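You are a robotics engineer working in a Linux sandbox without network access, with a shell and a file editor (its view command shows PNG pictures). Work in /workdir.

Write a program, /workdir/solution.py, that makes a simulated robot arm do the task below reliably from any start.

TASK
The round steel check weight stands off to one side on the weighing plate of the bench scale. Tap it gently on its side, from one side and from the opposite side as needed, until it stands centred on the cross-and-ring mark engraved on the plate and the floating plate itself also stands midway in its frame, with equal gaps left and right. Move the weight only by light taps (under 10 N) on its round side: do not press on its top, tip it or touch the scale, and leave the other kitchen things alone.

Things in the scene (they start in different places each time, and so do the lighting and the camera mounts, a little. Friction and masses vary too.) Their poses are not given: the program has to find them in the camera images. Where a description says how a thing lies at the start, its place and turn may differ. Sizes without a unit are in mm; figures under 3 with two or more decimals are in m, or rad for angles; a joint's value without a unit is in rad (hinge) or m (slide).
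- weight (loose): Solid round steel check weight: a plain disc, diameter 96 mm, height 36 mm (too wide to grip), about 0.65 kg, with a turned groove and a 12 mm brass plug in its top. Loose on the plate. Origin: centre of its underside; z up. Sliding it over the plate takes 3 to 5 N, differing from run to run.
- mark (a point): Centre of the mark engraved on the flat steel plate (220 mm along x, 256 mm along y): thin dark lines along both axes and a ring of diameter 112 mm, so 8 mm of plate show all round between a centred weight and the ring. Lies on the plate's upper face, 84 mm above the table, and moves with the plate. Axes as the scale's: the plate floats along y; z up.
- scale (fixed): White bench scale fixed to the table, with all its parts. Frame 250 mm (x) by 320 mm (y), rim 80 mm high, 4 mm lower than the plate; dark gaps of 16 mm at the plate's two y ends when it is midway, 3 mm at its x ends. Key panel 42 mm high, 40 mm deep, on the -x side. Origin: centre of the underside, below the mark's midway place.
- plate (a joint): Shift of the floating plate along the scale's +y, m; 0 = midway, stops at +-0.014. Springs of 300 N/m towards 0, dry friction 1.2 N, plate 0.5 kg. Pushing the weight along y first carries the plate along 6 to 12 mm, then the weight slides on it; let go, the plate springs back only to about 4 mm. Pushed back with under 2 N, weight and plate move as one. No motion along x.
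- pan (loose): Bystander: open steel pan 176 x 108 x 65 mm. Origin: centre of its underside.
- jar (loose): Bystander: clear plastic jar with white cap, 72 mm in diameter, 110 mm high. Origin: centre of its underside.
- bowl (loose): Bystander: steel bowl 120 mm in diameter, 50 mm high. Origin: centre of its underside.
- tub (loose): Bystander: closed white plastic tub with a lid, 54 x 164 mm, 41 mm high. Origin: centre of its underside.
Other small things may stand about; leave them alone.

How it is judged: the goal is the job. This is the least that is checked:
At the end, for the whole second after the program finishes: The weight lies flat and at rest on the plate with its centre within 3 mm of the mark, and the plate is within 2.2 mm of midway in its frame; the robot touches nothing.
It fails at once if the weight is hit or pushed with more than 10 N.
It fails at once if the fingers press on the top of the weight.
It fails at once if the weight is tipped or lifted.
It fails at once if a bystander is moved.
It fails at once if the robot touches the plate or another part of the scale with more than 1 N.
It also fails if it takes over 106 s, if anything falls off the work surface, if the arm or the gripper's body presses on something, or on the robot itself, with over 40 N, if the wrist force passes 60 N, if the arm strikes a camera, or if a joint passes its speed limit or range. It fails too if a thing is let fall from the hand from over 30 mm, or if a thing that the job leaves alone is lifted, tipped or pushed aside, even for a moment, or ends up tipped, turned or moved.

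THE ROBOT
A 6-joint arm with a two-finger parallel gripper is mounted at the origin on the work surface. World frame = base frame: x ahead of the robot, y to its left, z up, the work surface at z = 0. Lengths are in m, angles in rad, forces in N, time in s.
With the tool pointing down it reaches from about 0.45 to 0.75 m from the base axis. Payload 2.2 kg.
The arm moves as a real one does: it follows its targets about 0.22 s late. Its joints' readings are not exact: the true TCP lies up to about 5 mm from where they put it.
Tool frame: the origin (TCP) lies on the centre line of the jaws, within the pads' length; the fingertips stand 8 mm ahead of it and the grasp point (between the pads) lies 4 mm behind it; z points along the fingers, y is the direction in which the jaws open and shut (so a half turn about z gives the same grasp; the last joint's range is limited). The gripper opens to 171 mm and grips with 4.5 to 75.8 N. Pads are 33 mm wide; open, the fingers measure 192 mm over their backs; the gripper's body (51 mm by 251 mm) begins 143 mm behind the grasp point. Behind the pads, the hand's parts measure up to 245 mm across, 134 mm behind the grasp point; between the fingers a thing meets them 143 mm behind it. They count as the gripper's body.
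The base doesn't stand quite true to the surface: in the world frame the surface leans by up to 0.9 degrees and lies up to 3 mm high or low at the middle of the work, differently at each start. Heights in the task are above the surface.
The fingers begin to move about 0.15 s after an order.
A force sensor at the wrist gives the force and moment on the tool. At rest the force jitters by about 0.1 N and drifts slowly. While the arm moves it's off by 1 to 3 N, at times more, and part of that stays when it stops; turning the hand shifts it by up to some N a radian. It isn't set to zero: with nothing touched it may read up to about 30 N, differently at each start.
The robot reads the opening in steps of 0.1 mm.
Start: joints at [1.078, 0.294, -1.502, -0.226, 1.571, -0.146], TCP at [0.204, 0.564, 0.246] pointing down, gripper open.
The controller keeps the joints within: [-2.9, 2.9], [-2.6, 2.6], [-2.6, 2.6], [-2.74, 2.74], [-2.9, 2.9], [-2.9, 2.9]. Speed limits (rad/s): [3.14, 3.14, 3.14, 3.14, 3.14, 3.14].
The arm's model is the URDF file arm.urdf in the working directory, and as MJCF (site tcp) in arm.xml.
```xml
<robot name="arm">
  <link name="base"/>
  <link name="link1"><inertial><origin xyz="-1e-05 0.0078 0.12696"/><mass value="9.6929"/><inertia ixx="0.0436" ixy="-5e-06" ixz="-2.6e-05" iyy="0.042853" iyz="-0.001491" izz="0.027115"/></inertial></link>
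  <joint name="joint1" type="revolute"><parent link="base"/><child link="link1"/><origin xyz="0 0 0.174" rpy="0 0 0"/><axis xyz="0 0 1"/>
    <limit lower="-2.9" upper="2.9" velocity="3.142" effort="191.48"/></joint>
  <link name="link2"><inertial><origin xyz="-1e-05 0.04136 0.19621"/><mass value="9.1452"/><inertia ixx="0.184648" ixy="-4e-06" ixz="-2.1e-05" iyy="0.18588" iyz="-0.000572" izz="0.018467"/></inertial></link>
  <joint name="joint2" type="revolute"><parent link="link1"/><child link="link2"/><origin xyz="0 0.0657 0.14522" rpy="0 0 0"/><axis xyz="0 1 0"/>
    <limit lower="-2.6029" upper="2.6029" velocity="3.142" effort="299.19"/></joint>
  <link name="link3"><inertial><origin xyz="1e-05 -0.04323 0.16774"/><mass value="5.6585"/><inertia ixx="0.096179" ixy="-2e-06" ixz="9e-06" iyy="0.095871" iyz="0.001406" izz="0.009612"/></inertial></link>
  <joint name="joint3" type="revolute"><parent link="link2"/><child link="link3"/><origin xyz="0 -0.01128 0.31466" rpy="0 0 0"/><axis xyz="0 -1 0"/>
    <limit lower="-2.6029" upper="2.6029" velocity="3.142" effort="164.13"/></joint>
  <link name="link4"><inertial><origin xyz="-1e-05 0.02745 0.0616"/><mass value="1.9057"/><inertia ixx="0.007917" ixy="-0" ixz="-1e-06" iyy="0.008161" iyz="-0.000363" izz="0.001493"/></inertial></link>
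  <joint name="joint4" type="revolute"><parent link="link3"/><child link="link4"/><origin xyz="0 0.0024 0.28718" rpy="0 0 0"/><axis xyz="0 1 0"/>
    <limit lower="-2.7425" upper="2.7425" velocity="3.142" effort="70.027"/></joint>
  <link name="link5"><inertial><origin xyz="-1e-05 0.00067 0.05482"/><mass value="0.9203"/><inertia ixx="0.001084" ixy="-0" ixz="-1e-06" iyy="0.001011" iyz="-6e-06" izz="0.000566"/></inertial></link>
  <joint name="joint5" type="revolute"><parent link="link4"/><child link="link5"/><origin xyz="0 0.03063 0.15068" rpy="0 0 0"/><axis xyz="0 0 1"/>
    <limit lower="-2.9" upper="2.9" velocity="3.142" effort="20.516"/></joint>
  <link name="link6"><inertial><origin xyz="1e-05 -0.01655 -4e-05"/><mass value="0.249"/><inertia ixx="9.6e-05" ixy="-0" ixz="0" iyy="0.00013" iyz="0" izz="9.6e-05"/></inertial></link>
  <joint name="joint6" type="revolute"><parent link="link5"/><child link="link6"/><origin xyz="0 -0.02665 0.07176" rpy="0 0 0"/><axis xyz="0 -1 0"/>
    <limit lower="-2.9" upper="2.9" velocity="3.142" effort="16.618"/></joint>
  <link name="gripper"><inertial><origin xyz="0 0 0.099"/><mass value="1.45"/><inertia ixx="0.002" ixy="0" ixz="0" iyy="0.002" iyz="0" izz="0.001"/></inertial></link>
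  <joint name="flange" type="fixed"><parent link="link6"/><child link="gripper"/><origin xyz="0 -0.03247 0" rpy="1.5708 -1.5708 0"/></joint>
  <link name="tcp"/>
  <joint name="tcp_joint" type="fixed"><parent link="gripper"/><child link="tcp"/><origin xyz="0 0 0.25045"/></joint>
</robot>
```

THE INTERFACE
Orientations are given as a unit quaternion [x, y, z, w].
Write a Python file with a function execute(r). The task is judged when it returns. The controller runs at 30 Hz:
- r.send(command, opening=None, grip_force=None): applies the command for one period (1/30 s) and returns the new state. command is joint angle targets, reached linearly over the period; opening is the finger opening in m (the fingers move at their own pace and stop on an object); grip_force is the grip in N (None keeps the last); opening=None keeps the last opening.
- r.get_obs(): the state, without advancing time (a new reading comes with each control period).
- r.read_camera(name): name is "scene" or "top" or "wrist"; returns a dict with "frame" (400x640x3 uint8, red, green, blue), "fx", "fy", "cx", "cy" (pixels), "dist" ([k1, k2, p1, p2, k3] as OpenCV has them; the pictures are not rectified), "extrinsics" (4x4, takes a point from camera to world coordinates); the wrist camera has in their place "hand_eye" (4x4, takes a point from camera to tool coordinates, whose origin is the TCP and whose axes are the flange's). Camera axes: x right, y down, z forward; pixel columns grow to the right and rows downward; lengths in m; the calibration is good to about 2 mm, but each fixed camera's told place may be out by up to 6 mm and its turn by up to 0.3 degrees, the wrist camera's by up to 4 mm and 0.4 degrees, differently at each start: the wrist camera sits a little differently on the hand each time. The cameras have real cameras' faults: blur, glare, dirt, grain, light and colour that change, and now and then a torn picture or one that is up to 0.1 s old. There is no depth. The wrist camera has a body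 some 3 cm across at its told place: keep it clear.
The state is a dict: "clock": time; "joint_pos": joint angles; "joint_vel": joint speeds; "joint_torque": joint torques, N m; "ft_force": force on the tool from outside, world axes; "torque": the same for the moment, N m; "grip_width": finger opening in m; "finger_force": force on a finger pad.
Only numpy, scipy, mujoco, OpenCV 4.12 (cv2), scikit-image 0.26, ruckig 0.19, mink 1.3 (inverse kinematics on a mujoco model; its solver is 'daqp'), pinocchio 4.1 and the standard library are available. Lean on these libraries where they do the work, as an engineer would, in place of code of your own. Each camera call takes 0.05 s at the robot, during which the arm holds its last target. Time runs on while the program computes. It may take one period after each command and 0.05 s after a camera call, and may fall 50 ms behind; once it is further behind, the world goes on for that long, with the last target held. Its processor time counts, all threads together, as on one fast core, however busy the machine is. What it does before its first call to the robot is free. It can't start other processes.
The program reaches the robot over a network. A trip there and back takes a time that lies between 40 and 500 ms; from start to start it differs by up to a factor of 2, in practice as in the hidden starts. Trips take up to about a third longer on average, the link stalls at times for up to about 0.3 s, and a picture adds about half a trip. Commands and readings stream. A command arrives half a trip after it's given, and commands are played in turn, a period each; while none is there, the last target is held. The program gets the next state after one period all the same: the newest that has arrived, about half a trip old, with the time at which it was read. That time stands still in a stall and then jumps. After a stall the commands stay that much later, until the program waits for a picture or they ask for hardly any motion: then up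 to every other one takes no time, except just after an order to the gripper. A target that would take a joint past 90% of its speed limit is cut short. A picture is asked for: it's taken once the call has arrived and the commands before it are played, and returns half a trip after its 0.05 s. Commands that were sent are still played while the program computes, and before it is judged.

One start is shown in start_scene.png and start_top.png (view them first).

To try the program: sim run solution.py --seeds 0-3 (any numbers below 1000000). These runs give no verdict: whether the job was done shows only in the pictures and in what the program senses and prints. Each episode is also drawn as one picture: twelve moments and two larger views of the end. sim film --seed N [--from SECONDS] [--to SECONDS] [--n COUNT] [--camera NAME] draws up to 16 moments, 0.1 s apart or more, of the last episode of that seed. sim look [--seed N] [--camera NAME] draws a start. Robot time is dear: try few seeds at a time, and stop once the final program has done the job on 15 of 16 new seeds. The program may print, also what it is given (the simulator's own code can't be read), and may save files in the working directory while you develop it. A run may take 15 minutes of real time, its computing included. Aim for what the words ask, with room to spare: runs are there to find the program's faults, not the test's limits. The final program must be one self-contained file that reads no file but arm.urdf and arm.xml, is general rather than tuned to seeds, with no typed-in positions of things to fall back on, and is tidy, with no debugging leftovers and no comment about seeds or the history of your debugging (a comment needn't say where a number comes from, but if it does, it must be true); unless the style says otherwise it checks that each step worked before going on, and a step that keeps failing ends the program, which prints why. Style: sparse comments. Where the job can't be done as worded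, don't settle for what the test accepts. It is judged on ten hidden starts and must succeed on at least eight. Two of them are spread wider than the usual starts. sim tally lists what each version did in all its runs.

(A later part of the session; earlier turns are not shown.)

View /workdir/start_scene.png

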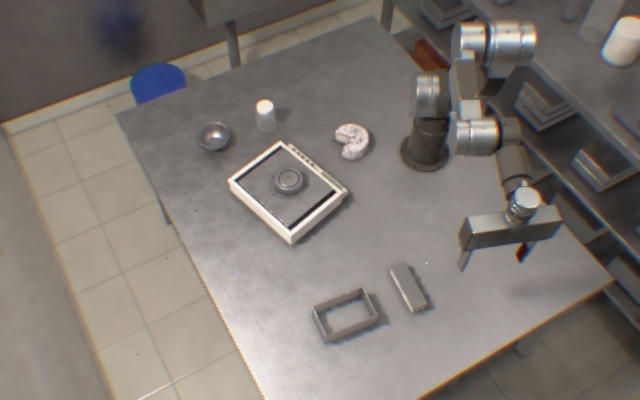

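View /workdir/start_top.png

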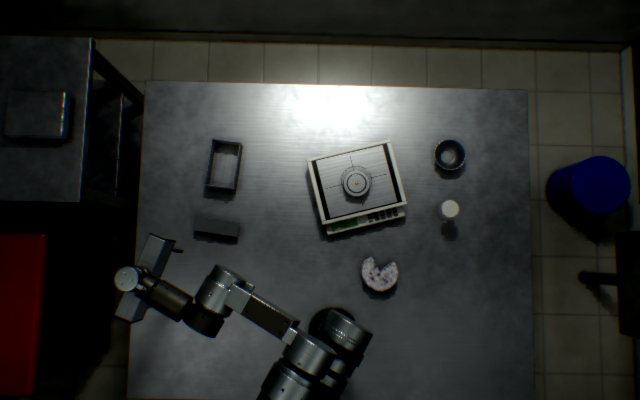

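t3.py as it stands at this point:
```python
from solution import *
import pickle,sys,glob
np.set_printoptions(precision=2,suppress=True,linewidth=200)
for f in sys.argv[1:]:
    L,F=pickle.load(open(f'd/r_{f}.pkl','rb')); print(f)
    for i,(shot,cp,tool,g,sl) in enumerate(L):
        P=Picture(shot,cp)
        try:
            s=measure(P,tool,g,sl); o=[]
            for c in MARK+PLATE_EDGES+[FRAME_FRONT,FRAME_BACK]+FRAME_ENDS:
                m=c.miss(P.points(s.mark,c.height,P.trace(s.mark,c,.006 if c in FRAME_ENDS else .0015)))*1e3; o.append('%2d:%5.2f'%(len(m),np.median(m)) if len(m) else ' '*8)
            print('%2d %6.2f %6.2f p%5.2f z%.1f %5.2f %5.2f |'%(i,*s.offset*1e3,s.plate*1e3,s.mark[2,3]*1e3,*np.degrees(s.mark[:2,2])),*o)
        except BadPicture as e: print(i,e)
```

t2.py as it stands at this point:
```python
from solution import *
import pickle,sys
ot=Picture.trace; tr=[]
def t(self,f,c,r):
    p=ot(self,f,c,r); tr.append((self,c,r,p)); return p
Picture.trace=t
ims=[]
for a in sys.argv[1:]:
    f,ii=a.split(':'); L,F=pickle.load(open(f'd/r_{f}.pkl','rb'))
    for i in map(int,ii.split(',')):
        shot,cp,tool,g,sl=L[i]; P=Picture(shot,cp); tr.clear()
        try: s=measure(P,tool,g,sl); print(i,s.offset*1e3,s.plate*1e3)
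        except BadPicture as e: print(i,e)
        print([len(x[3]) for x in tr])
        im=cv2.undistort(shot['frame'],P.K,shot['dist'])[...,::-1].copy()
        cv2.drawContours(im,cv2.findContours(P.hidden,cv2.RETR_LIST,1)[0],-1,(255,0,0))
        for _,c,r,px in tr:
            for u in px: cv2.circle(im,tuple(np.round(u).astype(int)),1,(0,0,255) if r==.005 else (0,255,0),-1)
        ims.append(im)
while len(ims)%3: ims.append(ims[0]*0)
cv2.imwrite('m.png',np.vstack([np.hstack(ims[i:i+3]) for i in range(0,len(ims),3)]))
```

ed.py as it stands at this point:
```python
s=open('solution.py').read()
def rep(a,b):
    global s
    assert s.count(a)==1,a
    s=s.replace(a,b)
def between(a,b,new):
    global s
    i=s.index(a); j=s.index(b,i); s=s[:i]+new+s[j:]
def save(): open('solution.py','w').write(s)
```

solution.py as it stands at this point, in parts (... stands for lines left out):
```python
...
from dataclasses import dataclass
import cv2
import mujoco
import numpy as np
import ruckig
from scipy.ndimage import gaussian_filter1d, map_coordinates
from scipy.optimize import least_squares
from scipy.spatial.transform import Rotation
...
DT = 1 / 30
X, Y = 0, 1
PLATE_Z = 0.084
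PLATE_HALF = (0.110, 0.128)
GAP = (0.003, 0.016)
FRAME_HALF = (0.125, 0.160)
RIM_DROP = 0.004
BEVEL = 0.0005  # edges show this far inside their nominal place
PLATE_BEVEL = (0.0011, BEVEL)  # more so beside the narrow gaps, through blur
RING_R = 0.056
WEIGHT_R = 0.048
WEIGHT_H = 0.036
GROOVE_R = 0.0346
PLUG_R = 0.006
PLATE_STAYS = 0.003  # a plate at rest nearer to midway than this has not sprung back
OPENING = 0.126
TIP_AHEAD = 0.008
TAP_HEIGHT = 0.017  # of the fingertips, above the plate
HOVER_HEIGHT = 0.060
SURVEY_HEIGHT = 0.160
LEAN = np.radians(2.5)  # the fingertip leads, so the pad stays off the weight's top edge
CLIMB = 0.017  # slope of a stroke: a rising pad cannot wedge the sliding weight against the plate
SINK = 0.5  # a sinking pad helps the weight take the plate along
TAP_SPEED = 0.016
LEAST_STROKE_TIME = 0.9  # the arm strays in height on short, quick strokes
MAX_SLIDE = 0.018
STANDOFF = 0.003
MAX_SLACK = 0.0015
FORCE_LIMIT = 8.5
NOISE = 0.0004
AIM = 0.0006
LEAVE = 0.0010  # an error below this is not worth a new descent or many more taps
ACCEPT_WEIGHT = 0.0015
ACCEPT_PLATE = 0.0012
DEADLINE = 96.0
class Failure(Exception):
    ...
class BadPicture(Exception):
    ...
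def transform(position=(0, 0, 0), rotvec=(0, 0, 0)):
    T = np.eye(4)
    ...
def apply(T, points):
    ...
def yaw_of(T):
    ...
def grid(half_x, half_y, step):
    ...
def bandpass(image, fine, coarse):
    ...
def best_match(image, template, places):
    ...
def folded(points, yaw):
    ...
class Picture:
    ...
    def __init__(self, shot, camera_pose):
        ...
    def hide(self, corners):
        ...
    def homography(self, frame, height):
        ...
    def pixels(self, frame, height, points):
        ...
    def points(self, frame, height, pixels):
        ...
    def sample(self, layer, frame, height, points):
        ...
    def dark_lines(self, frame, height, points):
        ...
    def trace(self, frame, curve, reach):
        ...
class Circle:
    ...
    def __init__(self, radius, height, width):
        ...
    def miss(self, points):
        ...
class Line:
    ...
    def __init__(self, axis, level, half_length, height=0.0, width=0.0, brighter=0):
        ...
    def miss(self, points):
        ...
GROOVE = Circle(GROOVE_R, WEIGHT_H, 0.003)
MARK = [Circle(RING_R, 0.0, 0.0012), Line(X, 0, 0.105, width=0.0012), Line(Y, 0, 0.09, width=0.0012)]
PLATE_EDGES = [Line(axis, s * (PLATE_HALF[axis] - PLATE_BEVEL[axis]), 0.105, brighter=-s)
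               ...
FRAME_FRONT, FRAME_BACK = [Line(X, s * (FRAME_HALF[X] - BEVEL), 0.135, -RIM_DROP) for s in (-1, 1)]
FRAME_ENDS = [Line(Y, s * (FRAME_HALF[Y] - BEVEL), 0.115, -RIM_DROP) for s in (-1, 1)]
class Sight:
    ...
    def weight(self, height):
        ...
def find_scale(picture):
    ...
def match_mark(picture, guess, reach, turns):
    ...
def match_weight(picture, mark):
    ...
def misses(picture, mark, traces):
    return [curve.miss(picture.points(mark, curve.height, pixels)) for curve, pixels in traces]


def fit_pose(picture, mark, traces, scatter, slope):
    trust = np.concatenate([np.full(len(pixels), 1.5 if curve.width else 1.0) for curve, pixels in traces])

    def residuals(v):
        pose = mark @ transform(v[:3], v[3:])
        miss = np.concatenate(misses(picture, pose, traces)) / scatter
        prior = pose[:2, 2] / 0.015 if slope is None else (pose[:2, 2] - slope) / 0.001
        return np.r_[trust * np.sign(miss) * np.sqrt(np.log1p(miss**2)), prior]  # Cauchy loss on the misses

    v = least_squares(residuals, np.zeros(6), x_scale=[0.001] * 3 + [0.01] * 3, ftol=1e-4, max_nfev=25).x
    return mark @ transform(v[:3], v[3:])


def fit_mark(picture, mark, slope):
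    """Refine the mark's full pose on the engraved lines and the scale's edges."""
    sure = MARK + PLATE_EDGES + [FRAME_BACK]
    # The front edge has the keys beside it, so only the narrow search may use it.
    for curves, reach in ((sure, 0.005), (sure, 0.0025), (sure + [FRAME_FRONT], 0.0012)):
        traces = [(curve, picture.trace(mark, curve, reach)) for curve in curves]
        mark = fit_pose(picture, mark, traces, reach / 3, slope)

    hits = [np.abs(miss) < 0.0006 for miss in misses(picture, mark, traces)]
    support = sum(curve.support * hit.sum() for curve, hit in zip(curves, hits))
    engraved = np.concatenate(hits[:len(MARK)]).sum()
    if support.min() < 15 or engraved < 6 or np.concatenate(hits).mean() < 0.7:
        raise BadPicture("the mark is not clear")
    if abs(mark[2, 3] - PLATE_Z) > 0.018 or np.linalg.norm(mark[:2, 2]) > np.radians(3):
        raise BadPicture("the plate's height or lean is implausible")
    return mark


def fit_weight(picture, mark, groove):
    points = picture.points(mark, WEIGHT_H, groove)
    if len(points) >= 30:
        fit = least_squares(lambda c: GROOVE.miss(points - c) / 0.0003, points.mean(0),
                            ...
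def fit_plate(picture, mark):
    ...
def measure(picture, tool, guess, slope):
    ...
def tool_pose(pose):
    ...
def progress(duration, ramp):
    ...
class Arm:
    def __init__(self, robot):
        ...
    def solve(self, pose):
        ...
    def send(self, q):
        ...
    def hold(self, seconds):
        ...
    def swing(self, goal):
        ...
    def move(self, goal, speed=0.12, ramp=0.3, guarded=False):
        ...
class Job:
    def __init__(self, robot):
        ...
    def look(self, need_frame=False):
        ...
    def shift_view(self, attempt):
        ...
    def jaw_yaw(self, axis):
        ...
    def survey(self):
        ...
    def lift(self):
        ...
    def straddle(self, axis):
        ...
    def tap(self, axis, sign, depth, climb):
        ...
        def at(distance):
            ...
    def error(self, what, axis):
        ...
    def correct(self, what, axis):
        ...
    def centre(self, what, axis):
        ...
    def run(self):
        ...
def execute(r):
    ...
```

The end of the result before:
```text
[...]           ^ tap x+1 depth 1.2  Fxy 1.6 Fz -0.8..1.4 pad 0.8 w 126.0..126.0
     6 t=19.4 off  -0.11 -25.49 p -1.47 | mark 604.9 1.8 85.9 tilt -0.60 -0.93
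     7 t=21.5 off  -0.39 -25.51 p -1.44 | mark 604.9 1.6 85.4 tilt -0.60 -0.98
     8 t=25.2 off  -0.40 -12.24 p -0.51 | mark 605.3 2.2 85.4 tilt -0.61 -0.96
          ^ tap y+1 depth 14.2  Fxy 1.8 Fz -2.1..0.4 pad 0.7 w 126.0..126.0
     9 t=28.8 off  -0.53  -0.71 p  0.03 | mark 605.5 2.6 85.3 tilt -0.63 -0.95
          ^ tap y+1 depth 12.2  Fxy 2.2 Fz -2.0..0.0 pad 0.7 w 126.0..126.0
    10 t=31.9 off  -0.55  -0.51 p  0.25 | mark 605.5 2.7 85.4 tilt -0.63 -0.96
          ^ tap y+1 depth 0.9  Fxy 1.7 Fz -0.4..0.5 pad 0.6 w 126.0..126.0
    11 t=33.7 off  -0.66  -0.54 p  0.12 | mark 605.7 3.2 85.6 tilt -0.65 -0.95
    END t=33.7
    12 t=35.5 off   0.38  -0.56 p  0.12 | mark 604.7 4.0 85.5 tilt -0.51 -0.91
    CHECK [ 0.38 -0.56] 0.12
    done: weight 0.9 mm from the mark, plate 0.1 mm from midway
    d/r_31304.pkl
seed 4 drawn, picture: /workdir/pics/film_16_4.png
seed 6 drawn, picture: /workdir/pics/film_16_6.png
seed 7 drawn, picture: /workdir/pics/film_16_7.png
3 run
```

```bash
cd /workdir; python3 t3.py 31304; python3 - <<'E'
import pickle,numpy as np
for f in (31304,629359):
    L,F=pickle.load(open(f'd/r_{f}.pkl','rb'))
    from scipy.ndimage import median_filter
    d=np.linalg.norm(F[:,1:4]-median_filter(F[:,1:4],(61,1)),axis=1); i=np.argsort(-d)[:6]; print([(round(F[j,0],2),round(d[j],1),round(F[j,5],1)) for j in i])
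    dt=np.diff(F[:,0]); print('stalls',F[1:,0][dt==0].round(1))
E
python3 t2.py 31304:5,11,12
```

View /workdir/m.png

```text
31304
 0  -3.01 -25.47 p-1.36 z86.5 -0.55 -1.01 | 35:-0.08 17:-0.23 17:-0.04 42: 0.25 42: 0.44 24: 0.39 22:-0.69 49:-0.13 54: 0.06 24: 1.94 28: 0.75
 1  -2.91 -25.53 p-1.64 z85.8 -0.74 -0.92 | 36: 0.10 19:-0.01 18: 0.01 22:-0.15 42: 0.12 42: 0.07 42:-0.20 29: 0.07 31: 0.02          45: 1.60
 2  -2.84 -25.71 p  nan z85.4 -0.60 -0.93 | 36: 0.08 19: 0.01 18:-0.05 25:-0.15 25: 0.05                   33: 0.13 28:-0.15                  
 3  -2.86 -25.76 p  nan z85.7 -0.61 -0.92 | 35: 0.13 16: 0.03 18:-0.11 25:-0.09 24: 0.01                   31: 0.17 26:-0.18                  
 4  -0.62 -25.73 p  nan z85.9 -0.61 -0.91 | 33: 0.13 16: 0.04 19:-0.10 28:-0.10 25:-0.00                   33: 0.17 25:-0.16                  
 5   0.14 -25.72 p  nan z86.0 -0.62 -0.91 | 33: 0.13 16: 0.01 18:-0.11 28:-0.13 25: 0.02                   33: 0.16 24:-0.18                  
 6  -0.11 -25.49 p-1.47 z85.9 -0.60 -0.93 | 24:-0.02 11:-0.29 16:-0.04          42: 0.51 24: 0.27 28:-0.45          53: 0.03 23: 1.67 34: 1.13
 7  -0.39 -25.51 p-1.44 z85.4 -0.60 -0.98 | 22:-0.06  6:-0.29 11:-0.03          42: 0.48 18: 0.17 27:-0.29          44:-0.05 23: 1.51 34: 1.23
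 8  -0.40 -12.24 p-0.51 z85.4 -0.61 -0.96 | 22:-0.14  3:-0.55  9:-0.03          42: 0.35 20: 0.14 25:-0.21          47:-0.01 25: 0.51 31: 0.44
 9  -0.53  -0.71 p 0.03 z85.3 -0.63 -0.95 | 28:-0.14  4:-0.60  9:-0.01          42: 0.27 21: 0.13 23:-0.23          42: 0.03 26:-0.05 29: 0.01
10  -0.55  -0.51 p 0.25 z85.4 -0.63 -0.96 | 28:-0.21  4:-0.60  9: 0.02          42: 0.30 22: 0.07 22:-0.27          41:-0.00 27:-0.29 28:-0.21
11  -0.66  -0.54 p 0.12 z85.6 -0.65 -0.95 | 30:-0.33  7:-0.91 13:-0.01          42: 0.23 21: 0.13 24:-0.19          29: 0.13 26:-0.49 24: 0.23
12   0.38  -0.56 p 0.12 z85.5 -0.51 -0.91 | 11: 0.21 20: 0.10 13:-0.02 32:-0.12          32: 0.14 39:-0.26 33:-0.09          34:-0.06 41:-0.19
[(np.float64(1.55), np.float64(7.6), np.float64(0.0)), (np.float64(1.51), np.float64(5.6), np.float64(0.0)), (np.float64(1.65), np.float64(5.4), np.float64(0.0)), (np.float64(1.58), np.float64(4.6), np.float64(0.0)), (np.float64(1.95), np.float64(4.2), np.float64(0.0)), (np.float64(1.98), np.float64(3.5), np.float64(0.0))]
stalls [ 1.3  1.3  1.3  1.3 11.4 11.4 11.4 11.4 11.4 11.4 11.4 11.9 15.2 27.9
 27.9]
[(np.float64(1.5), np.float64(5.5), np.float64(0.0)), (np.float64(1.48), np.float64(4.5), np.float64(0.0)), (np.float64(1.46), np.float64(3.9), np.float64(0.0)), (np.float64(1.29), np.float64(3.8), np.float64(0.0)), (np.float64(1.6), np.float64(3.5), np.float64(0.0)), (np.float64(2.52), np.float64(3.1), np.float64(0.0))]
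stalls [ 1.   1.   1.   1.   1.   1.   4.4  5.2  7.2 12.2 12.2 12.2 12.8 14.6
 14.6 14.6 14.6 14.6 14.6 15.2 16.3 17.  17.  17.  17.  20.2 20.2 20.2
 20.2 21.7 25.  25.2 26.  26.  26.4 30.8 30.8 31.5 37.  38.4 39.6 42.2]
5 [  0.1413662 -25.7173394] nan
[60, 32, 16, 18, 27, 23, 0, 0, 24, 33, 16, 18, 28, 25, 0, 0, 24, 33, 16, 18, 28, 25, 0, 0, 24, 33, 0, 0]
11 [-0.65677183 -0.54041586] 0.1198315790355538
[60, 24, 7, 13, 0, 42, 20, 23, 29, 28, 7, 13, 0, 42, 21, 24, 29, 30, 7, 13, 0, 42, 21, 24, 29, 0, 26, 24]
12 [ 0.37877842 -0.56263265] 0.11966823141792557
[60, 0, 20, 14, 33, 0, 32, 37, 0, 0, 20, 13, 32, 0, 32, 39, 0, 18, 20, 13, 32, 0, 32, 39, 0, 33, 34, 41]
```

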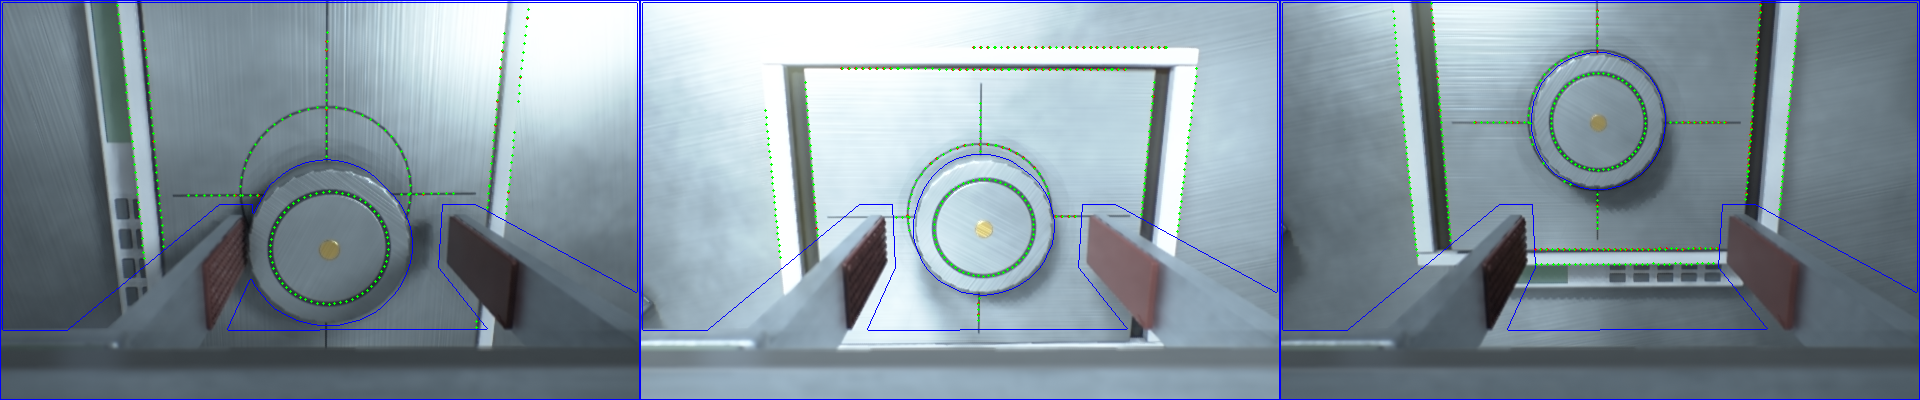

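```bash
cd /workdir; python3 - <<'E'
from ed import *
rep('''implausible")
    return mark
''','''implausible")

    # Edges shift with the exposure, so the engraved lines alone have the last word on the place.
    seen = [(curve, picture.points(mark, 0, pixels)) for curve, pixels in traces[:len(MARK)]]
    fit = least_squares(lambda d: np.concatenate([c.miss(p - d) for c, p in seen] + [d]) / 0.0003,
                        np.zeros(2), loss="soft_l1", x_scale=0.001)
    return mark @ transform([*fit.x, 0])
''')
between("    trust = np","    def residuals","")
rep("trust * np.sign","np.sign"); rep("slope) / 0.001","slope) / 0.0012")
save()
E
python3 t3.py 31304 229557 629359 581221 199579| cut -c1-45; cat solution.py; awk 'length>115' solution.py
```

```text
31304
 0  -3.23 -25.60 p-1.37 z85.7  0.16 -1.08 | 3
 1  -2.89 -25.58 p-1.56 z85.8 -0.71 -0.97 | 3
 2  -2.86 -25.73 p  nan z85.3 -0.61 -0.92 | 3
 3  -2.88 -25.78 p  nan z85.6 -0.61 -0.92 | 3
 4  -0.64 -25.75 p  nan z85.9 -0.61 -0.90 | 3
 5   0.12 -25.74 p  nan z85.9 -0.62 -0.90 | 3
 6   0.05 -25.68 p-1.27 z85.4 -0.55 -0.95 | 2
 7  -0.09 -25.73 p-1.31 z85.0 -0.57 -0.98 | 2
 8  -0.12 -12.42 p-0.36 z85.2 -0.58 -0.97 | 2
 9  -0.31  -0.79 p 0.05 z85.1 -0.60 -0.95 | 2
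10  -0.32  -0.61 p 0.29 z85.1 -0.59 -0.95 | 2
11  -0.15  -0.57 p 0.14 z85.4 -0.63 -0.97 | 2
12   0.26  -0.66 p 0.24 z85.2 -0.48 -0.92 | 1
229557
 0 -15.28  49.65 p 1.10 z82.0  0.90 -0.54 | 4
 1 -15.18  49.62 p 1.10 z82.6  0.81 -0.47 | 3
 2 -15.08  49.54 p 1.13 z81.9  0.88 -0.53 | 2
 3 -15.14  49.57 p 1.32 z81.9  0.87 -0.52 | 2
 4 -15.07  31.86 p 0.87 z82.2  0.89 -0.53 | 2
 5 -15.02  16.57 p 0.91 z82.2  0.89 -0.51 | 2
 6 -15.03  -0.27 p 0.87 z82.1  0.91 -0.51 | 3
 7 -14.97  -0.24 p  nan z82.5  0.90 -0.48 | 2
 8 -14.90  -0.38 p  nan z81.9  0.90 -0.48 | 1
 9  -0.42  -0.65 p  nan z82.4  0.87 -0.47 | 2
10  -0.67  -0.51 p 0.90 z82.2  0.92 -0.51 | 2
11  -0.72  -0.50 p 0.84 z81.9  0.93 -0.51 | 2
12  -0.68  -0.44 p 0.64 z82.2  0.93 -0.50 | 2
13  -0.59  -0.87 p 0.32 z82.0  0.93 -0.50 | 2
14  -0.57  -0.94 p 0.38 z82.5  0.92 -0.51 | 2
15  -0.31  -0.90 p 0.29 z81.8  0.88 -0.51 |  
629359
 0   3.92  48.07 p 3.41 z88.6  1.02 -0.71 | 3
 1   4.15  47.96 p 3.71 z88.8  0.88 -0.57 | 3
 2   4.03  47.90 p 3.43 z87.7  1.01 -0.64 | 2
 3   4.22  48.03 p 3.65 z88.2  1.00 -0.63 | 2
 4   4.00  31.72 p 0.04 z88.6  1.03 -0.67 | 2
 5   3.95  16.65 p 0.05 z88.6  1.02 -0.66 | 1
 6   3.76  -0.40 p 0.17 z88.6  1.02 -0.61 | 2
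 7   4.12  -0.50 p  nan z88.7  0.98 -0.57 | 3
 8   4.14  -0.67 p  nan z88.3  0.99 -0.57 | 2
 9   0.01  -0.74 p  nan z88.5  0.99 -0.59 | 2
10  -0.23  -0.46 p 0.11 z88.6  1.03 -0.63 | 2
11  -0.30  -0.50 p 0.14 z88.2  1.03 -0.61 | 2
12  -0.22  -0.48 p 0.09 z89.1  1.01 -0.62 | 2
13   0.01  -0.52 p 0.06 z88.5  0.99 -0.60 |  
581221
 0  31.30   7.69 p-3.41 z80.7  0.06 -1.13 | 3
 1  31.40   7.45 p-3.54 z80.6 -0.02 -1.13 | 3
 2  31.44   7.43 p  nan z80.0  0.00 -1.12 | 2
 3  31.56   7.36 p  nan z80.2 -0.01 -1.14 | 2
 4  15.98   7.47 p  nan z80.4  0.00 -1.11 | 2
 5   0.13   7.42 p  nan z80.3  0.02 -1.15 |  
 6  -0.19   7.90 p-3.19 z80.4 -0.03 -1.13 | 2
 7  -0.33   7.87 p-3.18 z80.0 -0.04 -1.12 | 1
 8  -0.16   0.22 p-3.10 z80.3 -0.03 -1.10 | 2
 9  -0.01   0.58 p-0.46 z80.4 -0.04 -1.09 | 2
10   0.09   0.65 p-0.54 z80.7 -0.02 -1.10 | 2
11   0.47   0.71 p-0.68 z80.6 -0.04 -1.13 |  
199579
 0 -21.46 -41.94 p-2.91 z83.6 -0.69 -0.69 | 3
 1 -21.31 -41.94 p-3.20 z83.5 -0.84 -0.60 | 4
 2 -21.28 -42.02 p  nan z82.9 -0.86 -0.59 | 3
 3 -21.21 -42.15 p  nan z83.2 -0.90 -0.66 | 3
 4 -10.51 -41.85 p  nan z83.6 -0.91 -0.65 | 3
 5  -0.03 -41.53 p  nan z83.7 -0.93 -0.64 | 3
 6  -0.21 -41.39 p-3.01 z83.8 -0.95 -0.71 | 2
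 7  -0.29 -41.49 p-2.94 z83.5 -0.95 -0.73 | 2
 8  -0.35 -28.20 p-0.59 z83.5 -0.96 -0.75 | 2
 9  -0.47 -14.88 p-0.25 z82.9 -0.97 -0.75 | 2
10  -0.63   0.40 p 0.10 z83.1 -0.98 -0.75 | 2
11  -0.46   0.40 p 0.10 z83.3 -1.00 -0.75 | 2
12  -0.23   0.48 p 0.04 z83.5 -0.89 -0.74 | 1
"""Centre the check weight on the scale's mark, and the floating plate in its frame.

The open fingers straddle the weight, so either can tap it while the wrist camera sees
weight, mark and frame at once. The weight is tapped along the scale's x, then along
its y, and last the plate is nudged back to midway from the opposite side.
"""
from dataclasses import dataclass

import cv2
import mujoco
import numpy as np
import ruckig
from scipy.ndimage import gaussian_filter1d, map_coordinates
from scipy.optimize import least_squares
from scipy.spatial.transform import Rotation

cv2.setNumThreads(1)

DT = 1 / 30
X, Y = 0, 1

PLATE_Z = 0.084
PLATE_HALF = (0.110, 0.128)
GAP = (0.003, 0.016)
FRAME_HALF = (0.125, 0.160)
RIM_DROP = 0.004
BEVEL = 0.0005  # edges show this far inside their nominal place
PLATE_BEVEL = (0.0011, BEVEL)  # more so beside the narrow gaps, through blur
RING_R = 0.056
WEIGHT_R = 0.048
WEIGHT_H = 0.036
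GROOVE_R = 0.0346
PLUG_R = 0.006
PLATE_STAYS = 0.003  # a plate at rest nearer to midway than this has not sprung back

OPENING = 0.126
TIP_AHEAD = 0.008
TAP_HEIGHT = 0.017  # of the fingertips, above the plate
HOVER_HEIGHT = 0.060
SURVEY_HEIGHT = 0.160
LEAN = np.radians(2.5)  # the fingertip leads, so the pad stays off the weight's top edge
CLIMB = 0.017  # slope of a stroke: a rising pad cannot wedge the sliding weight against the plate
SINK = 0.5  # a sinking pad helps the weight take the plate along
TAP_SPEED = 0.016
LEAST_STROKE_TIME = 0.9  # the arm strays in height on short, quick strokes
MAX_SLIDE = 0.018
STANDOFF = 0.003
MAX_SLACK = 0.0015
FORCE_LIMIT = 8.5

NOISE = 0.0004
AIM = 0.0006
LEAVE = 0.0010  # an error below this is not worth a new descent or many more taps
ACCEPT_WEIGHT = 0.0015
ACCEPT_PLATE = 0.0012
DEADLINE = 96.0


class Failure(Exception):
    pass


class BadPicture(Exception):
    pass


def transform(position=(0, 0, 0), rotvec=(0, 0, 0)):
    T = np.eye(4)
    T[:3, :3] = Rotation.from_rotvec(rotvec).as_matrix()
    T[:3, 3] = position
    return T


def apply(T, points):
    return np.asarray(points) @ T[:3, :3].T + T[:3, 3]


def yaw_of(T):
    return np.arctan2(T[1, 0], T[0, 0])


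def grid(half_x, half_y, step):
    axes = [np.arange(-round(h / step), round(h / step) + 1) * step for h in (half_x, half_y)]
    return np.stack(np.meshgrid(*axes, indexing="ij"), -1)


def bandpass(image, fine, coarse):
    image = image.astype(np.float32)
    return cv2.GaussianBlur(image, (0, 0), fine) - cv2.GaussianBlur(image, (0, 0), coarse)


def best_match(image, template, places):
    """Score and place of the template's centre where it fits best."""
    scores = cv2.matchTemplate(image, template, cv2.TM_CCOEFF_NORMED)
    _, score, _, (col, row) = cv2.minMaxLoc(scores)
    return score, places[row + template.shape[0] // 2, col + template.shape[1] // 2]


def folded(points, yaw):
    """Absolute coordinates of the points along axes turned by yaw."""
    c, s = np.cos(yaw), np.sin(yaw)
    return np.abs(points @ [c, s]), np.abs(points @ [-s, c])


class Picture:
    """An undistorted picture, addressed by points on a plane at some height in some frame."""

    def __init__(self, shot, camera_pose):
        self.K = np.array([[shot["fx"], 0, shot["cx"]], [0, shot["fy"], shot["cy"]], [0, 0, 1]])
        self.from_world = np.linalg.inv(camera_pose)
        rgb = cv2.undistort(shot["frame"], self.K, np.asarray(shot["dist"])).astype(np.float32)
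        self.grey = cv2.cvtColor(rgb, cv2.COLOR_RGB2GRAY)
        self.yellow = (rgb[..., :2].min(-1) - rgb[..., 2]) / (self.grey + 10)
        self.hidden = np.ones(self.grey.shape, np.uint8)
        self.hidden[3:-3, 3:-3] = 0

    def hide(self, corners):
        p = apply(self.from_world, corners) @ self.K.T
        hull = cv2.convexHull(np.round(p[:, :2] / p[:, 2:]).astype(np.int32))
        cv2.fillConvexPoly(self.hidden, hull, 1)

    def homography(self, frame, height):
        T = (self.from_world @ frame)[:3]
        return self.K @ np.c_[T[:, :2], T[:, 3] + height * T[:, 2]]

    def pixels(self, frame, height, points):
        H = self.homography(frame, height)
        return cv2.perspectiveTransform(points.reshape(1, -1, 2), H).reshape(points.shape)

    def points(self, frame, height, pixels):
        H = np.linalg.inv(self.homography(frame, height))
        p = pixels @ H[:, :2].T + H[:, 2]
        return p[:, :2] / p[:, 2:]

    def sample(self, layer, frame, height, points):
        uv = self.pixels(frame, height, points)
        return map_coordinates(layer, [uv[..., 1], uv[..., 0]], order=1, mode="nearest")

    def dark_lines(self, frame, height, points):
        grey = cv2.GaussianBlur(np.log(self.sample(self.grey, frame, height, points) + 10), (0, 0), 0.6)
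        lines = cv2.morphologyEx(grey, cv2.MORPH_BLACKHAT, np.ones((7, 7), np.uint8))
        return np.minimum(lines, 0.3) * (1 - self.sample(self.hidden, frame, height, points))

    def trace(self, frame, curve, reach):
        """Pixels at which the curve shows, searched across it within reach."""
        step, pad = 0.0004, 6
        half = round(reach / step) + pad
        across = np.arange(-half, half + 1) * step
        along = np.linspace(-0.002, 0.002, 7)
        tangents = curve.normals[:, ::-1] * [1, -1]
        patch = (curve.points[:, None, None] + across[:, None, None] * curve.normals[:, None, None]
                 + along[:, None] * tangents[:, None, None])
        profile = self.sample(self.grey, frame, curve.height, patch).mean(2)
        profile /= profile.mean(1, keepdims=True) + 10
        if curve.width:
            sigma = 0.6 * curve.width / step
            response = gaussian_filter1d(profile, sigma, order=2, mode="nearest") * sigma**2
        else:
            rise = gaussian_filter1d(profile, 1.5, order=1, mode="nearest") * 1.5
            response = rise * curve.brighter if curve.brighter else np.abs(rise)
        peak = response[:, pad:-pad].argmax(1) + pad
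        before, top, after = (response[np.arange(len(peak)), peak + k] for k in (-1, 0, 1))
        good = (top > 0.012) & (top > before) & (top > after)
        good &= ~self.sample(self.hidden, frame, curve.height, patch[:, pad:-pad, 3]).any(1)
        shift = across[peak] + step * (after - before) / np.maximum(2 * (2 * top - before - after), 1e-9)
        return self.pixels(frame, curve.height, curve.points + shift[:, None] * curve.normals)[good]


class Circle:
    """A dark circle of the given line width about the origin."""

    def __init__(self, radius, height, width):
        angles = np.linspace(0, 2 * np.pi, 60, endpoint=False)
        self.radius, self.height, self.width = radius, height, width
        self.normals = np.c_[np.cos(angles), np.sin(angles)]
        self.points = radius * self.normals
        self.support = np.full(2, 0.5)

    def miss(self, points):
        return np.linalg.norm(points, axis=1) - self.radius


class Line:
    """A dark line, or with no width an edge, on which one coordinate is constant."""

    def __init__(self, axis, level, half_length, height=0.0, width=0.0, brighter=0):
        along = np.arange(-half_length, half_length, 0.005)
        self.axis, self.level, self.height, self.width = axis, level, height, width
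        self.brighter = brighter  # side of an edge that is brighter; 0 if either may be
        self.support = np.eye(2)[axis]
        self.normals = np.tile(self.support, (len(along), 1))
        self.points = level * self.normals + along[:, None] * np.eye(2)[1 - axis]

    def miss(self, points):
        return points[:, self.axis] - self.level


GROOVE = Circle(GROOVE_R, WEIGHT_H, 0.003)
MARK = [Circle(RING_R, 0.0, 0.0012), Line(X, 0, 0.105, width=0.0012), Line(Y, 0, 0.09, width=0.0012)]
PLATE_EDGES = [Line(axis, s * (PLATE_HALF[axis] - PLATE_BEVEL[axis]), 0.105, brighter=-s)
               for axis in (X, Y) for s in (-1, 1)]
FRAME_FRONT, FRAME_BACK = [Line(X, s * (FRAME_HALF[X] - BEVEL), 0.135, -RIM_DROP) for s in (-1, 1)]
FRAME_ENDS = [Line(Y, s * (FRAME_HALF[Y] - BEVEL), 0.115, -RIM_DROP) for s in (-1, 1)]


@dataclass
class Sight:
    mark: np.ndarray  # pose in the world
    offset: np.ndarray  # of the weight from the mark, scale axes
    plate: float  # shift from midway; nan if the frame's ends were not seen

    def weight(self, height):
        return apply(self.mark, [*self.offset, height])


def find_scale(picture):
    """Match score and rough pose of the mark, from a fixed camera."""
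    table = transform([0.6, 0, PLATE_Z])
    places, patch = grid(0.48, 0.68, 0.004), grid(0.208, 0.208, 0.004)
    image = bandpass(np.sqrt(picture.sample(picture.grey, table, 0, places)), 0.8, 3)
    matches = []
    for yaw in np.radians(np.arange(-90, 90, 3)):
        x, y = folded(patch, yaw)
        frame = (x < FRAME_HALF[X]) & (y < FRAME_HALF[Y])
        well = (x < PLATE_HALF[X] + GAP[X]) & (y < PLATE_HALF[Y] + GAP[Y])
        plate = (x < PLATE_HALF[X]) & (y < PLATE_HALF[Y])
        matches.append((*best_match(image, bandpass(frame - 2.0 * well + plate, 0.8, 3), places), yaw))
    score, place, yaw = max(matches, key=lambda m: m[0])
    return score, table @ transform([*place, 0], [0, 0, yaw])


def match_mark(picture, guess, reach, turns):
    places, patch = grid(0.1 + reach[X], 0.1 + reach[Y], 0.001), grid(0.1, 0.1, 0.001)
    image = bandpass(picture.dark_lines(guess, 0, places), 1.2, 5)
    ring = np.abs(np.linalg.norm(patch, axis=-1) - RING_R)
    matches = []
    for yaw in np.radians(turns):
        lines = np.minimum(ring, np.minimum(*folded(patch, yaw))) < 0.0009
        matches.append((*best_match(image, bandpass(lines, 1.2, 5), places), yaw))
    _, place, yaw = max(matches, key=lambda m: m[0])
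    return guess @ transform([*place, 0], [0, 0, yaw])


def match_weight(picture, mark):
    places = grid(0.14, 0.16, 0.001)
    radius = np.linalg.norm(grid(0.042, 0.042, 0.001), axis=-1)
    brass = np.clip(picture.sample(picture.yellow, mark, WEIGHT_H, places), -0.3, 0.5)
    image = bandpass(picture.dark_lines(mark, WEIGHT_H, places) + brass, 1, 6)
    template = bandpass((np.abs(radius - GROOVE_R) < GROOVE.width / 2) | (radius < PLUG_R), 1, 6)
    return best_match(image, template, places)[1]


def misses(picture, mark, traces):
    return [curve.miss(picture.points(mark, curve.height, pixels)) for curve, pixels in traces]


def fit_pose(picture, mark, traces, scatter, slope):
    def residuals(v):
        pose = mark @ transform(v[:3], v[3:])
        miss = np.concatenate(misses(picture, pose, traces)) / scatter
        prior = pose[:2, 2] / 0.015 if slope is None else (pose[:2, 2] - slope) / 0.0012
        return np.r_[np.sign(miss) * np.sqrt(np.log1p(miss**2)), prior]  # Cauchy loss on the misses

    v = least_squares(residuals, np.zeros(6), x_scale=[0.001] * 3 + [0.01] * 3, ftol=1e-4, max_nfev=25).x
    return mark @ transform(v[:3], v[3:])


def fit_mark(picture, mark, slope):
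    """Refine the mark's full pose on the engraved lines and the scale's edges."""
    sure = MARK + PLATE_EDGES + [FRAME_BACK]
    # The front edge has the keys beside it, so only the narrow search may use it.
    for curves, reach in ((sure, 0.005), (sure, 0.0025), (sure + [FRAME_FRONT], 0.0012)):
        traces = [(curve, picture.trace(mark, curve, reach)) for curve in curves]
        mark = fit_pose(picture, mark, traces, reach / 3, slope)

    hits = [np.abs(miss) < 0.0006 for miss in misses(picture, mark, traces)]
    support = sum(curve.support * hit.sum() for curve, hit in zip(curves, hits))
    engraved = np.concatenate(hits[:len(MARK)]).sum()
    if support.min() < 15 or engraved < 6 or np.concatenate(hits).mean() < 0.7:
        raise BadPicture("the mark is not clear")
    if abs(mark[2, 3] - PLATE_Z) > 0.018 or np.linalg.norm(mark[:2, 2]) > np.radians(3):
        raise BadPicture("the plate's height or lean is implausible")

    # Edges shift with the exposure, so the engraved lines alone have the last word on the place.
    seen = [(curve, picture.points(mark, 0, pixels)) for curve, pixels in traces[:len(MARK)]]
    fit = least_squares(lambda d: np.concatenate([c.miss(p - d) for c, p in seen] + [d]) / 0.0003,
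                        np.zeros(2), loss="soft_l1", x_scale=0.001)
    return mark @ transform([*fit.x, 0])


def fit_weight(picture, mark, groove):
    points = picture.points(mark, WEIGHT_H, groove)
    if len(points) >= 30:
        fit = least_squares(lambda c: GROOVE.miss(points - c) / 0.0003, points.mean(0),
                            loss="soft_l1", x_scale=0.001)
        if np.sum(np.abs(fit.fun) < 2) >= max(30, 0.7 * len(points)):
            return fit.x
    raise BadPicture("the weight is not clear")


def fit_plate(picture, mark):
    """Shift of the plate at rest, from the outer edges of the frame's two ends."""
    ends = []
    for curve in FRAME_ENDS:
        shifts = -curve.miss(picture.points(mark, curve.height, picture.trace(mark, curve, 0.007)))
        agree = np.abs(shifts[:, None] - shifts) < 0.0005
        if agree.sum(1).max(initial=0) >= 10:
            ends.append(shifts[agree[agree.sum(1).argmax()]])
    if not ends:
        return np.nan
    means = [end.mean() for end in ends]
    return np.mean(means) if np.ptp(means) < 0.002 else max(ends, key=len).mean()


def measure(picture, tool, guess, slope):
    """Locate mark, weight and frame; slope is the plate's, or None while the guess is still rough."""
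    fingers = [((-0.02, 0.022), (s * (OPENING / 2 - 0.003), s * (OPENING / 2 + 0.018)), (-0.15, 0.012))
               for s in (-1, 1)]
    body = ((-0.026, 0.026), (-0.126, 0.126), (-0.15, -0.147))
    for box in fingers + [body]:
        picture.hide(apply(tool, np.stack(np.meshgrid(*box), -1).reshape(-1, 3)))

    weight = guess @ transform([*match_weight(picture, guess), 0])
    groove = picture.trace(weight, GROOVE, 0.004)
    outline = (WEIGHT_R + 0.001) * GROOVE.normals
    picture.hide(apply(weight, [[*p, z] for p in outline for z in (0, WEIGHT_H)]))

    if slope is None:
        mark = match_mark(picture, guess, (0.05, 0.05), np.linspace(-6, 6, 9))
    else:
        mark = match_mark(picture, guess, (0.002, 0.010), [0])
    mark = fit_mark(picture, mark, slope)
    return Sight(mark, fit_weight(picture, mark, groove), fit_plate(picture, mark))


def tool_pose(pose):
    """Tool frame for [x, y, z of the point between the fingertips, yaw, lean about the tool's x]."""
    return (transform(pose[:3], [0, 0, pose[3]]) @ transform(rotvec=[np.pi + pose[4], 0, 0])
            @ transform([0, 0, -TIP_AHEAD]))


def progress(duration, ramp):
    """Smooth steps from 0 to 1, one per period, cruising at 1 / duration."""
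    plan, path = ruckig.InputParameter(1), ruckig.Trajectory(1)
    rate = 1 / max(duration, 0.001)
    plan.current_position, plan.target_position = [0], [1]
    plan.max_velocity, plan.max_acceleration, plan.max_jerk = [rate], [rate / ramp], [3 * rate / ramp**2]
    ruckig.Ruckig(1).calculate(plan, path)
    return [path.at_time(min(t, path.duration))[0][0] for t in np.arange(DT, path.duration + DT, DT)]


class Arm:
    def __init__(self, robot):
        self.model = mujoco.MjModel.from_xml_path("arm.xml")
        self.data = mujoco.MjData(self.model)
        self.robot = robot
        self.state = robot.get_obs()
        self.q = np.array(self.state["joint_pos"])
        self.pose = None

    def solve(self, pose):
        goal, q, jacobian = tool_pose(pose), self.q.copy(), np.zeros((6, 6))
        for _ in range(60):
            self.data.qpos[:] = q
            mujoco.mj_kinematics(self.model, self.data)
            turn = Rotation.from_matrix(goal[:3, :3] @ self.data.site_xmat[0].reshape(3, 3).T)
            error = np.r_[goal[:3, 3] - self.data.site_xpos[0], turn.as_rotvec()]
            if np.abs(error).max() < 1e-6 and np.all(np.abs(q) < self.model.jnt_range[:, 1] - 0.03):
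                return q
            mujoco.mj_comPos(self.model, self.data)
            mujoco.mj_jacSite(self.model, self.data, jacobian[:3], jacobian[3:], 0)
            step = np.linalg.lstsq(jacobian, error, rcond=None)[0]
            q += step / max(1, np.abs(step).max() / 0.2)
        raise Failure("the weight is out of the arm's reach")

    def send(self, q):
        self.q = q
        self.state = self.robot.send(q, opening=OPENING, grip_force=40)

    def hold(self, seconds):
        for _ in range(round(seconds / DT)):
            self.send(self.q)

    def swing(self, goal):
        start, change = self.q, self.solve(goal) - self.q
        for u in progress(np.abs(change).max() / 1.0, 0.5):
            self.send(start + u * change)
        self.pose = goal

    def move(self, goal, speed=0.12, ramp=0.3, guarded=False):
        """Move in a straight line; False if a guarded move was stopped by force."""
        start, change = self.pose, goal - self.pose
        rest = np.array(self.state["ft_force"])
        duration = max(np.linalg.norm(change[:3]) / speed, abs(change[3]) / 1.2, abs(change[4]) / 0.2)
        for u in progress(duration, ramp):
            self.pose = start + u * change
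            self.send(self.solve(self.pose))
            if guarded and np.linalg.norm(self.state["ft_force"] - rest) > FORCE_LIMIT:
                return False
        return True


class Job:
    def __init__(self, robot):
        self.robot = robot
        self.arm = Arm(robot)
        self.mount = np.eye(4)  # correction of the wrist camera's told place
        self.slope = None
        self.sight = None
        self.yaws = None  # of the hand, for taps along x and along y
        self.straddling = None  # the scale axis along which the lowered fingers stand
        # Learnt for each direction: stroke used up before contact, and plate shift at which the weight slides.
        self.slack = {(axis, sign): 0.0 for axis in (X, Y) for sign in (-1, 1)}
        self.carry = {}
        self.hard_taps = 0

    def look(self, need_frame=False):
        self.arm.hold(0.45)
        for attempt in range(6):
            if attempt in (2, 4):
                self.shift_view(attempt)
            shot, tool = self.robot.read_camera("wrist"), tool_pose(self.arm.pose)
            picture = Picture(shot, tool @ self.mount @ shot["hand_eye"])
            try:
                sight = measure(picture, tool, self.sight.mark, self.slope)
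                if np.isnan(sight.plate):
                    if need_frame:
                        raise BadPicture("the frame's ends are not clear")
                    sight.plate = self.sight.plate + (sight.mark - self.sight.mark)[:3, 3] @ sight.mark[:3, Y]
                self.sight = sight
                return
            except BadPicture as fault:
                reason = fault
        raise Failure(f"the wrist camera keeps failing: {reason}")

    def shift_view(self, attempt):
        """Get glare or dirt off the features by moving along the pads' width."""
        step = (0.015 if self.straddling is None else 0.006) * (1 if attempt == 2 else -2)
        self.arm.move(self.arm.pose + np.r_[step * tool_pose(self.arm.pose)[:3, X], 0, 0])
        self.arm.hold(0.5)

    def jaw_yaw(self, axis):
        """Hand yaw that opens the jaws along a scale axis, with the camera away from the forearm."""
        mark = self.sight.mark
        easy = np.arctan2(mark[1, 3], mark[0, 3])
        yaw = yaw_of(mark) + (np.pi / 2 if axis == X else 0)
        return easy + (yaw - easy + np.pi / 2) % np.pi - np.pi / 2

    def survey(self):
        for name in ("top", "scene") * 2:
            shot = self.robot.read_camera(name)
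            score, mark = find_scale(Picture(shot, shot["extrinsics"]))
            if score > 0.45:
                break
        else:
            raise Failure("the scale was not found")
        self.sight = Sight(mark, np.zeros(2), np.nan)
        self.yaws = [self.jaw_yaw(axis) for axis in (X, Y)]
        above = self.sight.weight(SURVEY_HEIGHT)
        self.arm.swing(np.r_[above, self.yaws[Y], 0])
        marks, tools = [], []
        for axis in (Y, X):
            self.arm.move(np.r_[above, self.yaws[axis], 0])
            self.arm.hold(0.25)
            self.look(need_frame=axis == Y)
            marks.append(self.sight.mark)
            tools.append(tool_pose(self.arm.pose))

        # The mark stood still, so its seeming shift over the quarter turn is the camera's mounting error.
        error = np.linalg.solve((tools[0] - tools[1])[:2, :2], (marks[1] - marks[0])[:2, 3])
        if np.linalg.norm(error) > 0.012:
            raise Failure("two views of the mark disagree")
        if abs(self.arm.state["grip_width"] - OPENING) > 0.003:
            raise Failure("the fingers did not reach their opening")
        self.mount = transform([*error, 0])
        self.sight.mark = transform(tools[1][:3, :2] @ error) @ marks[1]
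        self.slope = (marks[0] + marks[1])[:2, 2] / 2
        self.yaws = [yaw + yaw_of(marks[0]) - yaw_of(mark) for yaw in self.yaws]

    def lift(self):
        if self.straddling is not None:
            self.straddling = None
            self.arm.move(np.r_[self.sight.weight(HOVER_HEIGHT), self.arm.pose[3], 0], 0.08)

    def straddle(self, axis):
        if self.straddling == axis:
            return
        self.lift()
        self.arm.move(np.r_[self.sight.weight(HOVER_HEIGHT), self.yaws[axis], 0])
        self.look()
        if np.linalg.norm(self.sight.weight(HOVER_HEIGHT) - self.arm.pose[:3]) > 0.007:
            raise Failure("the weight is not where it was seen before")
        self.straddling = axis
        if not self.arm.move(np.r_[self.sight.weight(TAP_HEIGHT), self.yaws[axis], 0], 0.05, guarded=True):
            raise Failure("the fingers met something on the way down")
        self.look()

    def tap(self, axis, sign, depth, climb):
        """Touch the weight's side, go on by depth along the signed scale axis, let go and look."""
        mark, yaw = self.sight.mark, self.yaws[axis]
        way = sign * mark[:3, axis] + climb * mark[:3, 2]
        lean = LEAN * np.sign(way[:2] @ [-np.sin(yaw), np.cos(yaw)])
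        contact = self.sight.weight(TAP_HEIGHT) + way * (self.arm.state["grip_width"] / 2 - WEIGHT_R)
        rebound = np.clip(depth, 0, 0.009) if axis == Y else 0

        def at(distance):
            return np.r_[contact + distance * way, yaw, lean]

        self.arm.move(at(-STANDOFF), 0.04, 0.2)
        self.arm.hold(0.15)
        speed = np.clip((STANDOFF + depth) / LEAST_STROKE_TIME, 0.002, TAP_SPEED)
        if self.arm.move(at(depth), speed, 0.2, guarded=True):
            self.arm.hold(0.2)
        else:
            self.hard_taps += 1
        self.arm.move(self.arm.pose - np.r_[(rebound + STANDOFF) * way, 0, 0], 0.025, 0.15)
        self.look()
        if self.hard_taps >= 3:
            raise Failure("the weight does not yield to light taps")

    def error(self, what, axis):
        return self.sight.plate if what == "plate" else self.sight.offset[axis]

    def correct(self, what, axis):
        """One tap against the error, sized by what earlier taps did."""
        before, error = self.sight, self.error(what, axis)
        sign = -1 if error > 0 else 1
        depth = abs(error) / np.ceil(abs(error) / MAX_SLIDE) + self.slack[axis, sign]
        carry = self.carry.get(sign, 0.75 * self.carry.get(-sign, 0))
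        if (what, axis) == ("weight", Y):
            depth += max(carry - sign * before.plate, 0)
        self.tap(axis, sign, depth, CLIMB if what == "weight" else -SINK)

        slid = sign * (self.sight.offset - before.offset)[axis]
        if axis == X:
            self.slack[X, sign] = depth - slid
            return
        start, end = sign * before.plate, sign * self.sight.plate
        if end < PLATE_STAYS or depth - slid < MAX_SLACK:
            self.slack[Y, sign] = depth - slid - (end - start)
        peak = start + depth - slid - self.slack[Y, sign]
        if slid > NOISE:
            self.carry[sign] = peak if peak > start + NOISE else min(carry, peak)
        elif what == "weight" and peak > start + NOISE:
            self.carry[sign] = peak + AIM

    def centre(self, what, axis):
        for step in range(14):
            if abs(self.error(what, axis)) < (AIM if self.straddling == axis and step < 7 else LEAVE):
                return
            if what == "plate" and abs(self.sight.offset[Y]) > LEAVE:
                return  # the weight has slipped on the plate; the next round sees to it first
            if self.arm.state["clock"] > DEADLINE:
                raise Failure(f"time ran out while centring the {what}")
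            if self.straddling == axis:
                self.correct(what, axis)
            else:
                self.straddle(axis)
        raise Failure(f"taps do not centre the {what}")

    def run(self):
        self.survey()
        # A weight far out on the camera's side would put the mark behind the hand during the x taps.
        outward = self.sight.offset[Y] * np.sin(self.yaws[X] - yaw_of(self.sight.mark))
        if outward > max(0.035, abs(self.sight.offset[X])):
            self.centre("weight", Y)
        for attempt in range(5):
            self.centre("weight", X)
            self.straddle(Y)
            self.centre("weight", Y)
            if attempt == 0 or abs(self.sight.plate) > LEAVE:
                self.centre("plate", Y)
            if abs(self.sight.offset[Y]) > LEAVE:
                continue
            self.lift()
            self.look(need_frame=True)
            if np.linalg.norm(self.sight.offset) < ACCEPT_WEIGHT and abs(self.sight.plate) < ACCEPT_PLATE:
                return
        raise Failure("weight and plate do not stay centred")


def execute(r):
    job = Job(r)
    try:
        job.run()
        print(f"done: weight {np.linalg.norm(job.sight.offset) * 1000:.1f} mm from the mark, "
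              f"plate {abs(job.sight.plate) * 1000:.1f} mm from midway")
    except Failure as failure:
        print(f"stopped: {failure}")
        job.lift()
        job.arm.hold(0.5)
```

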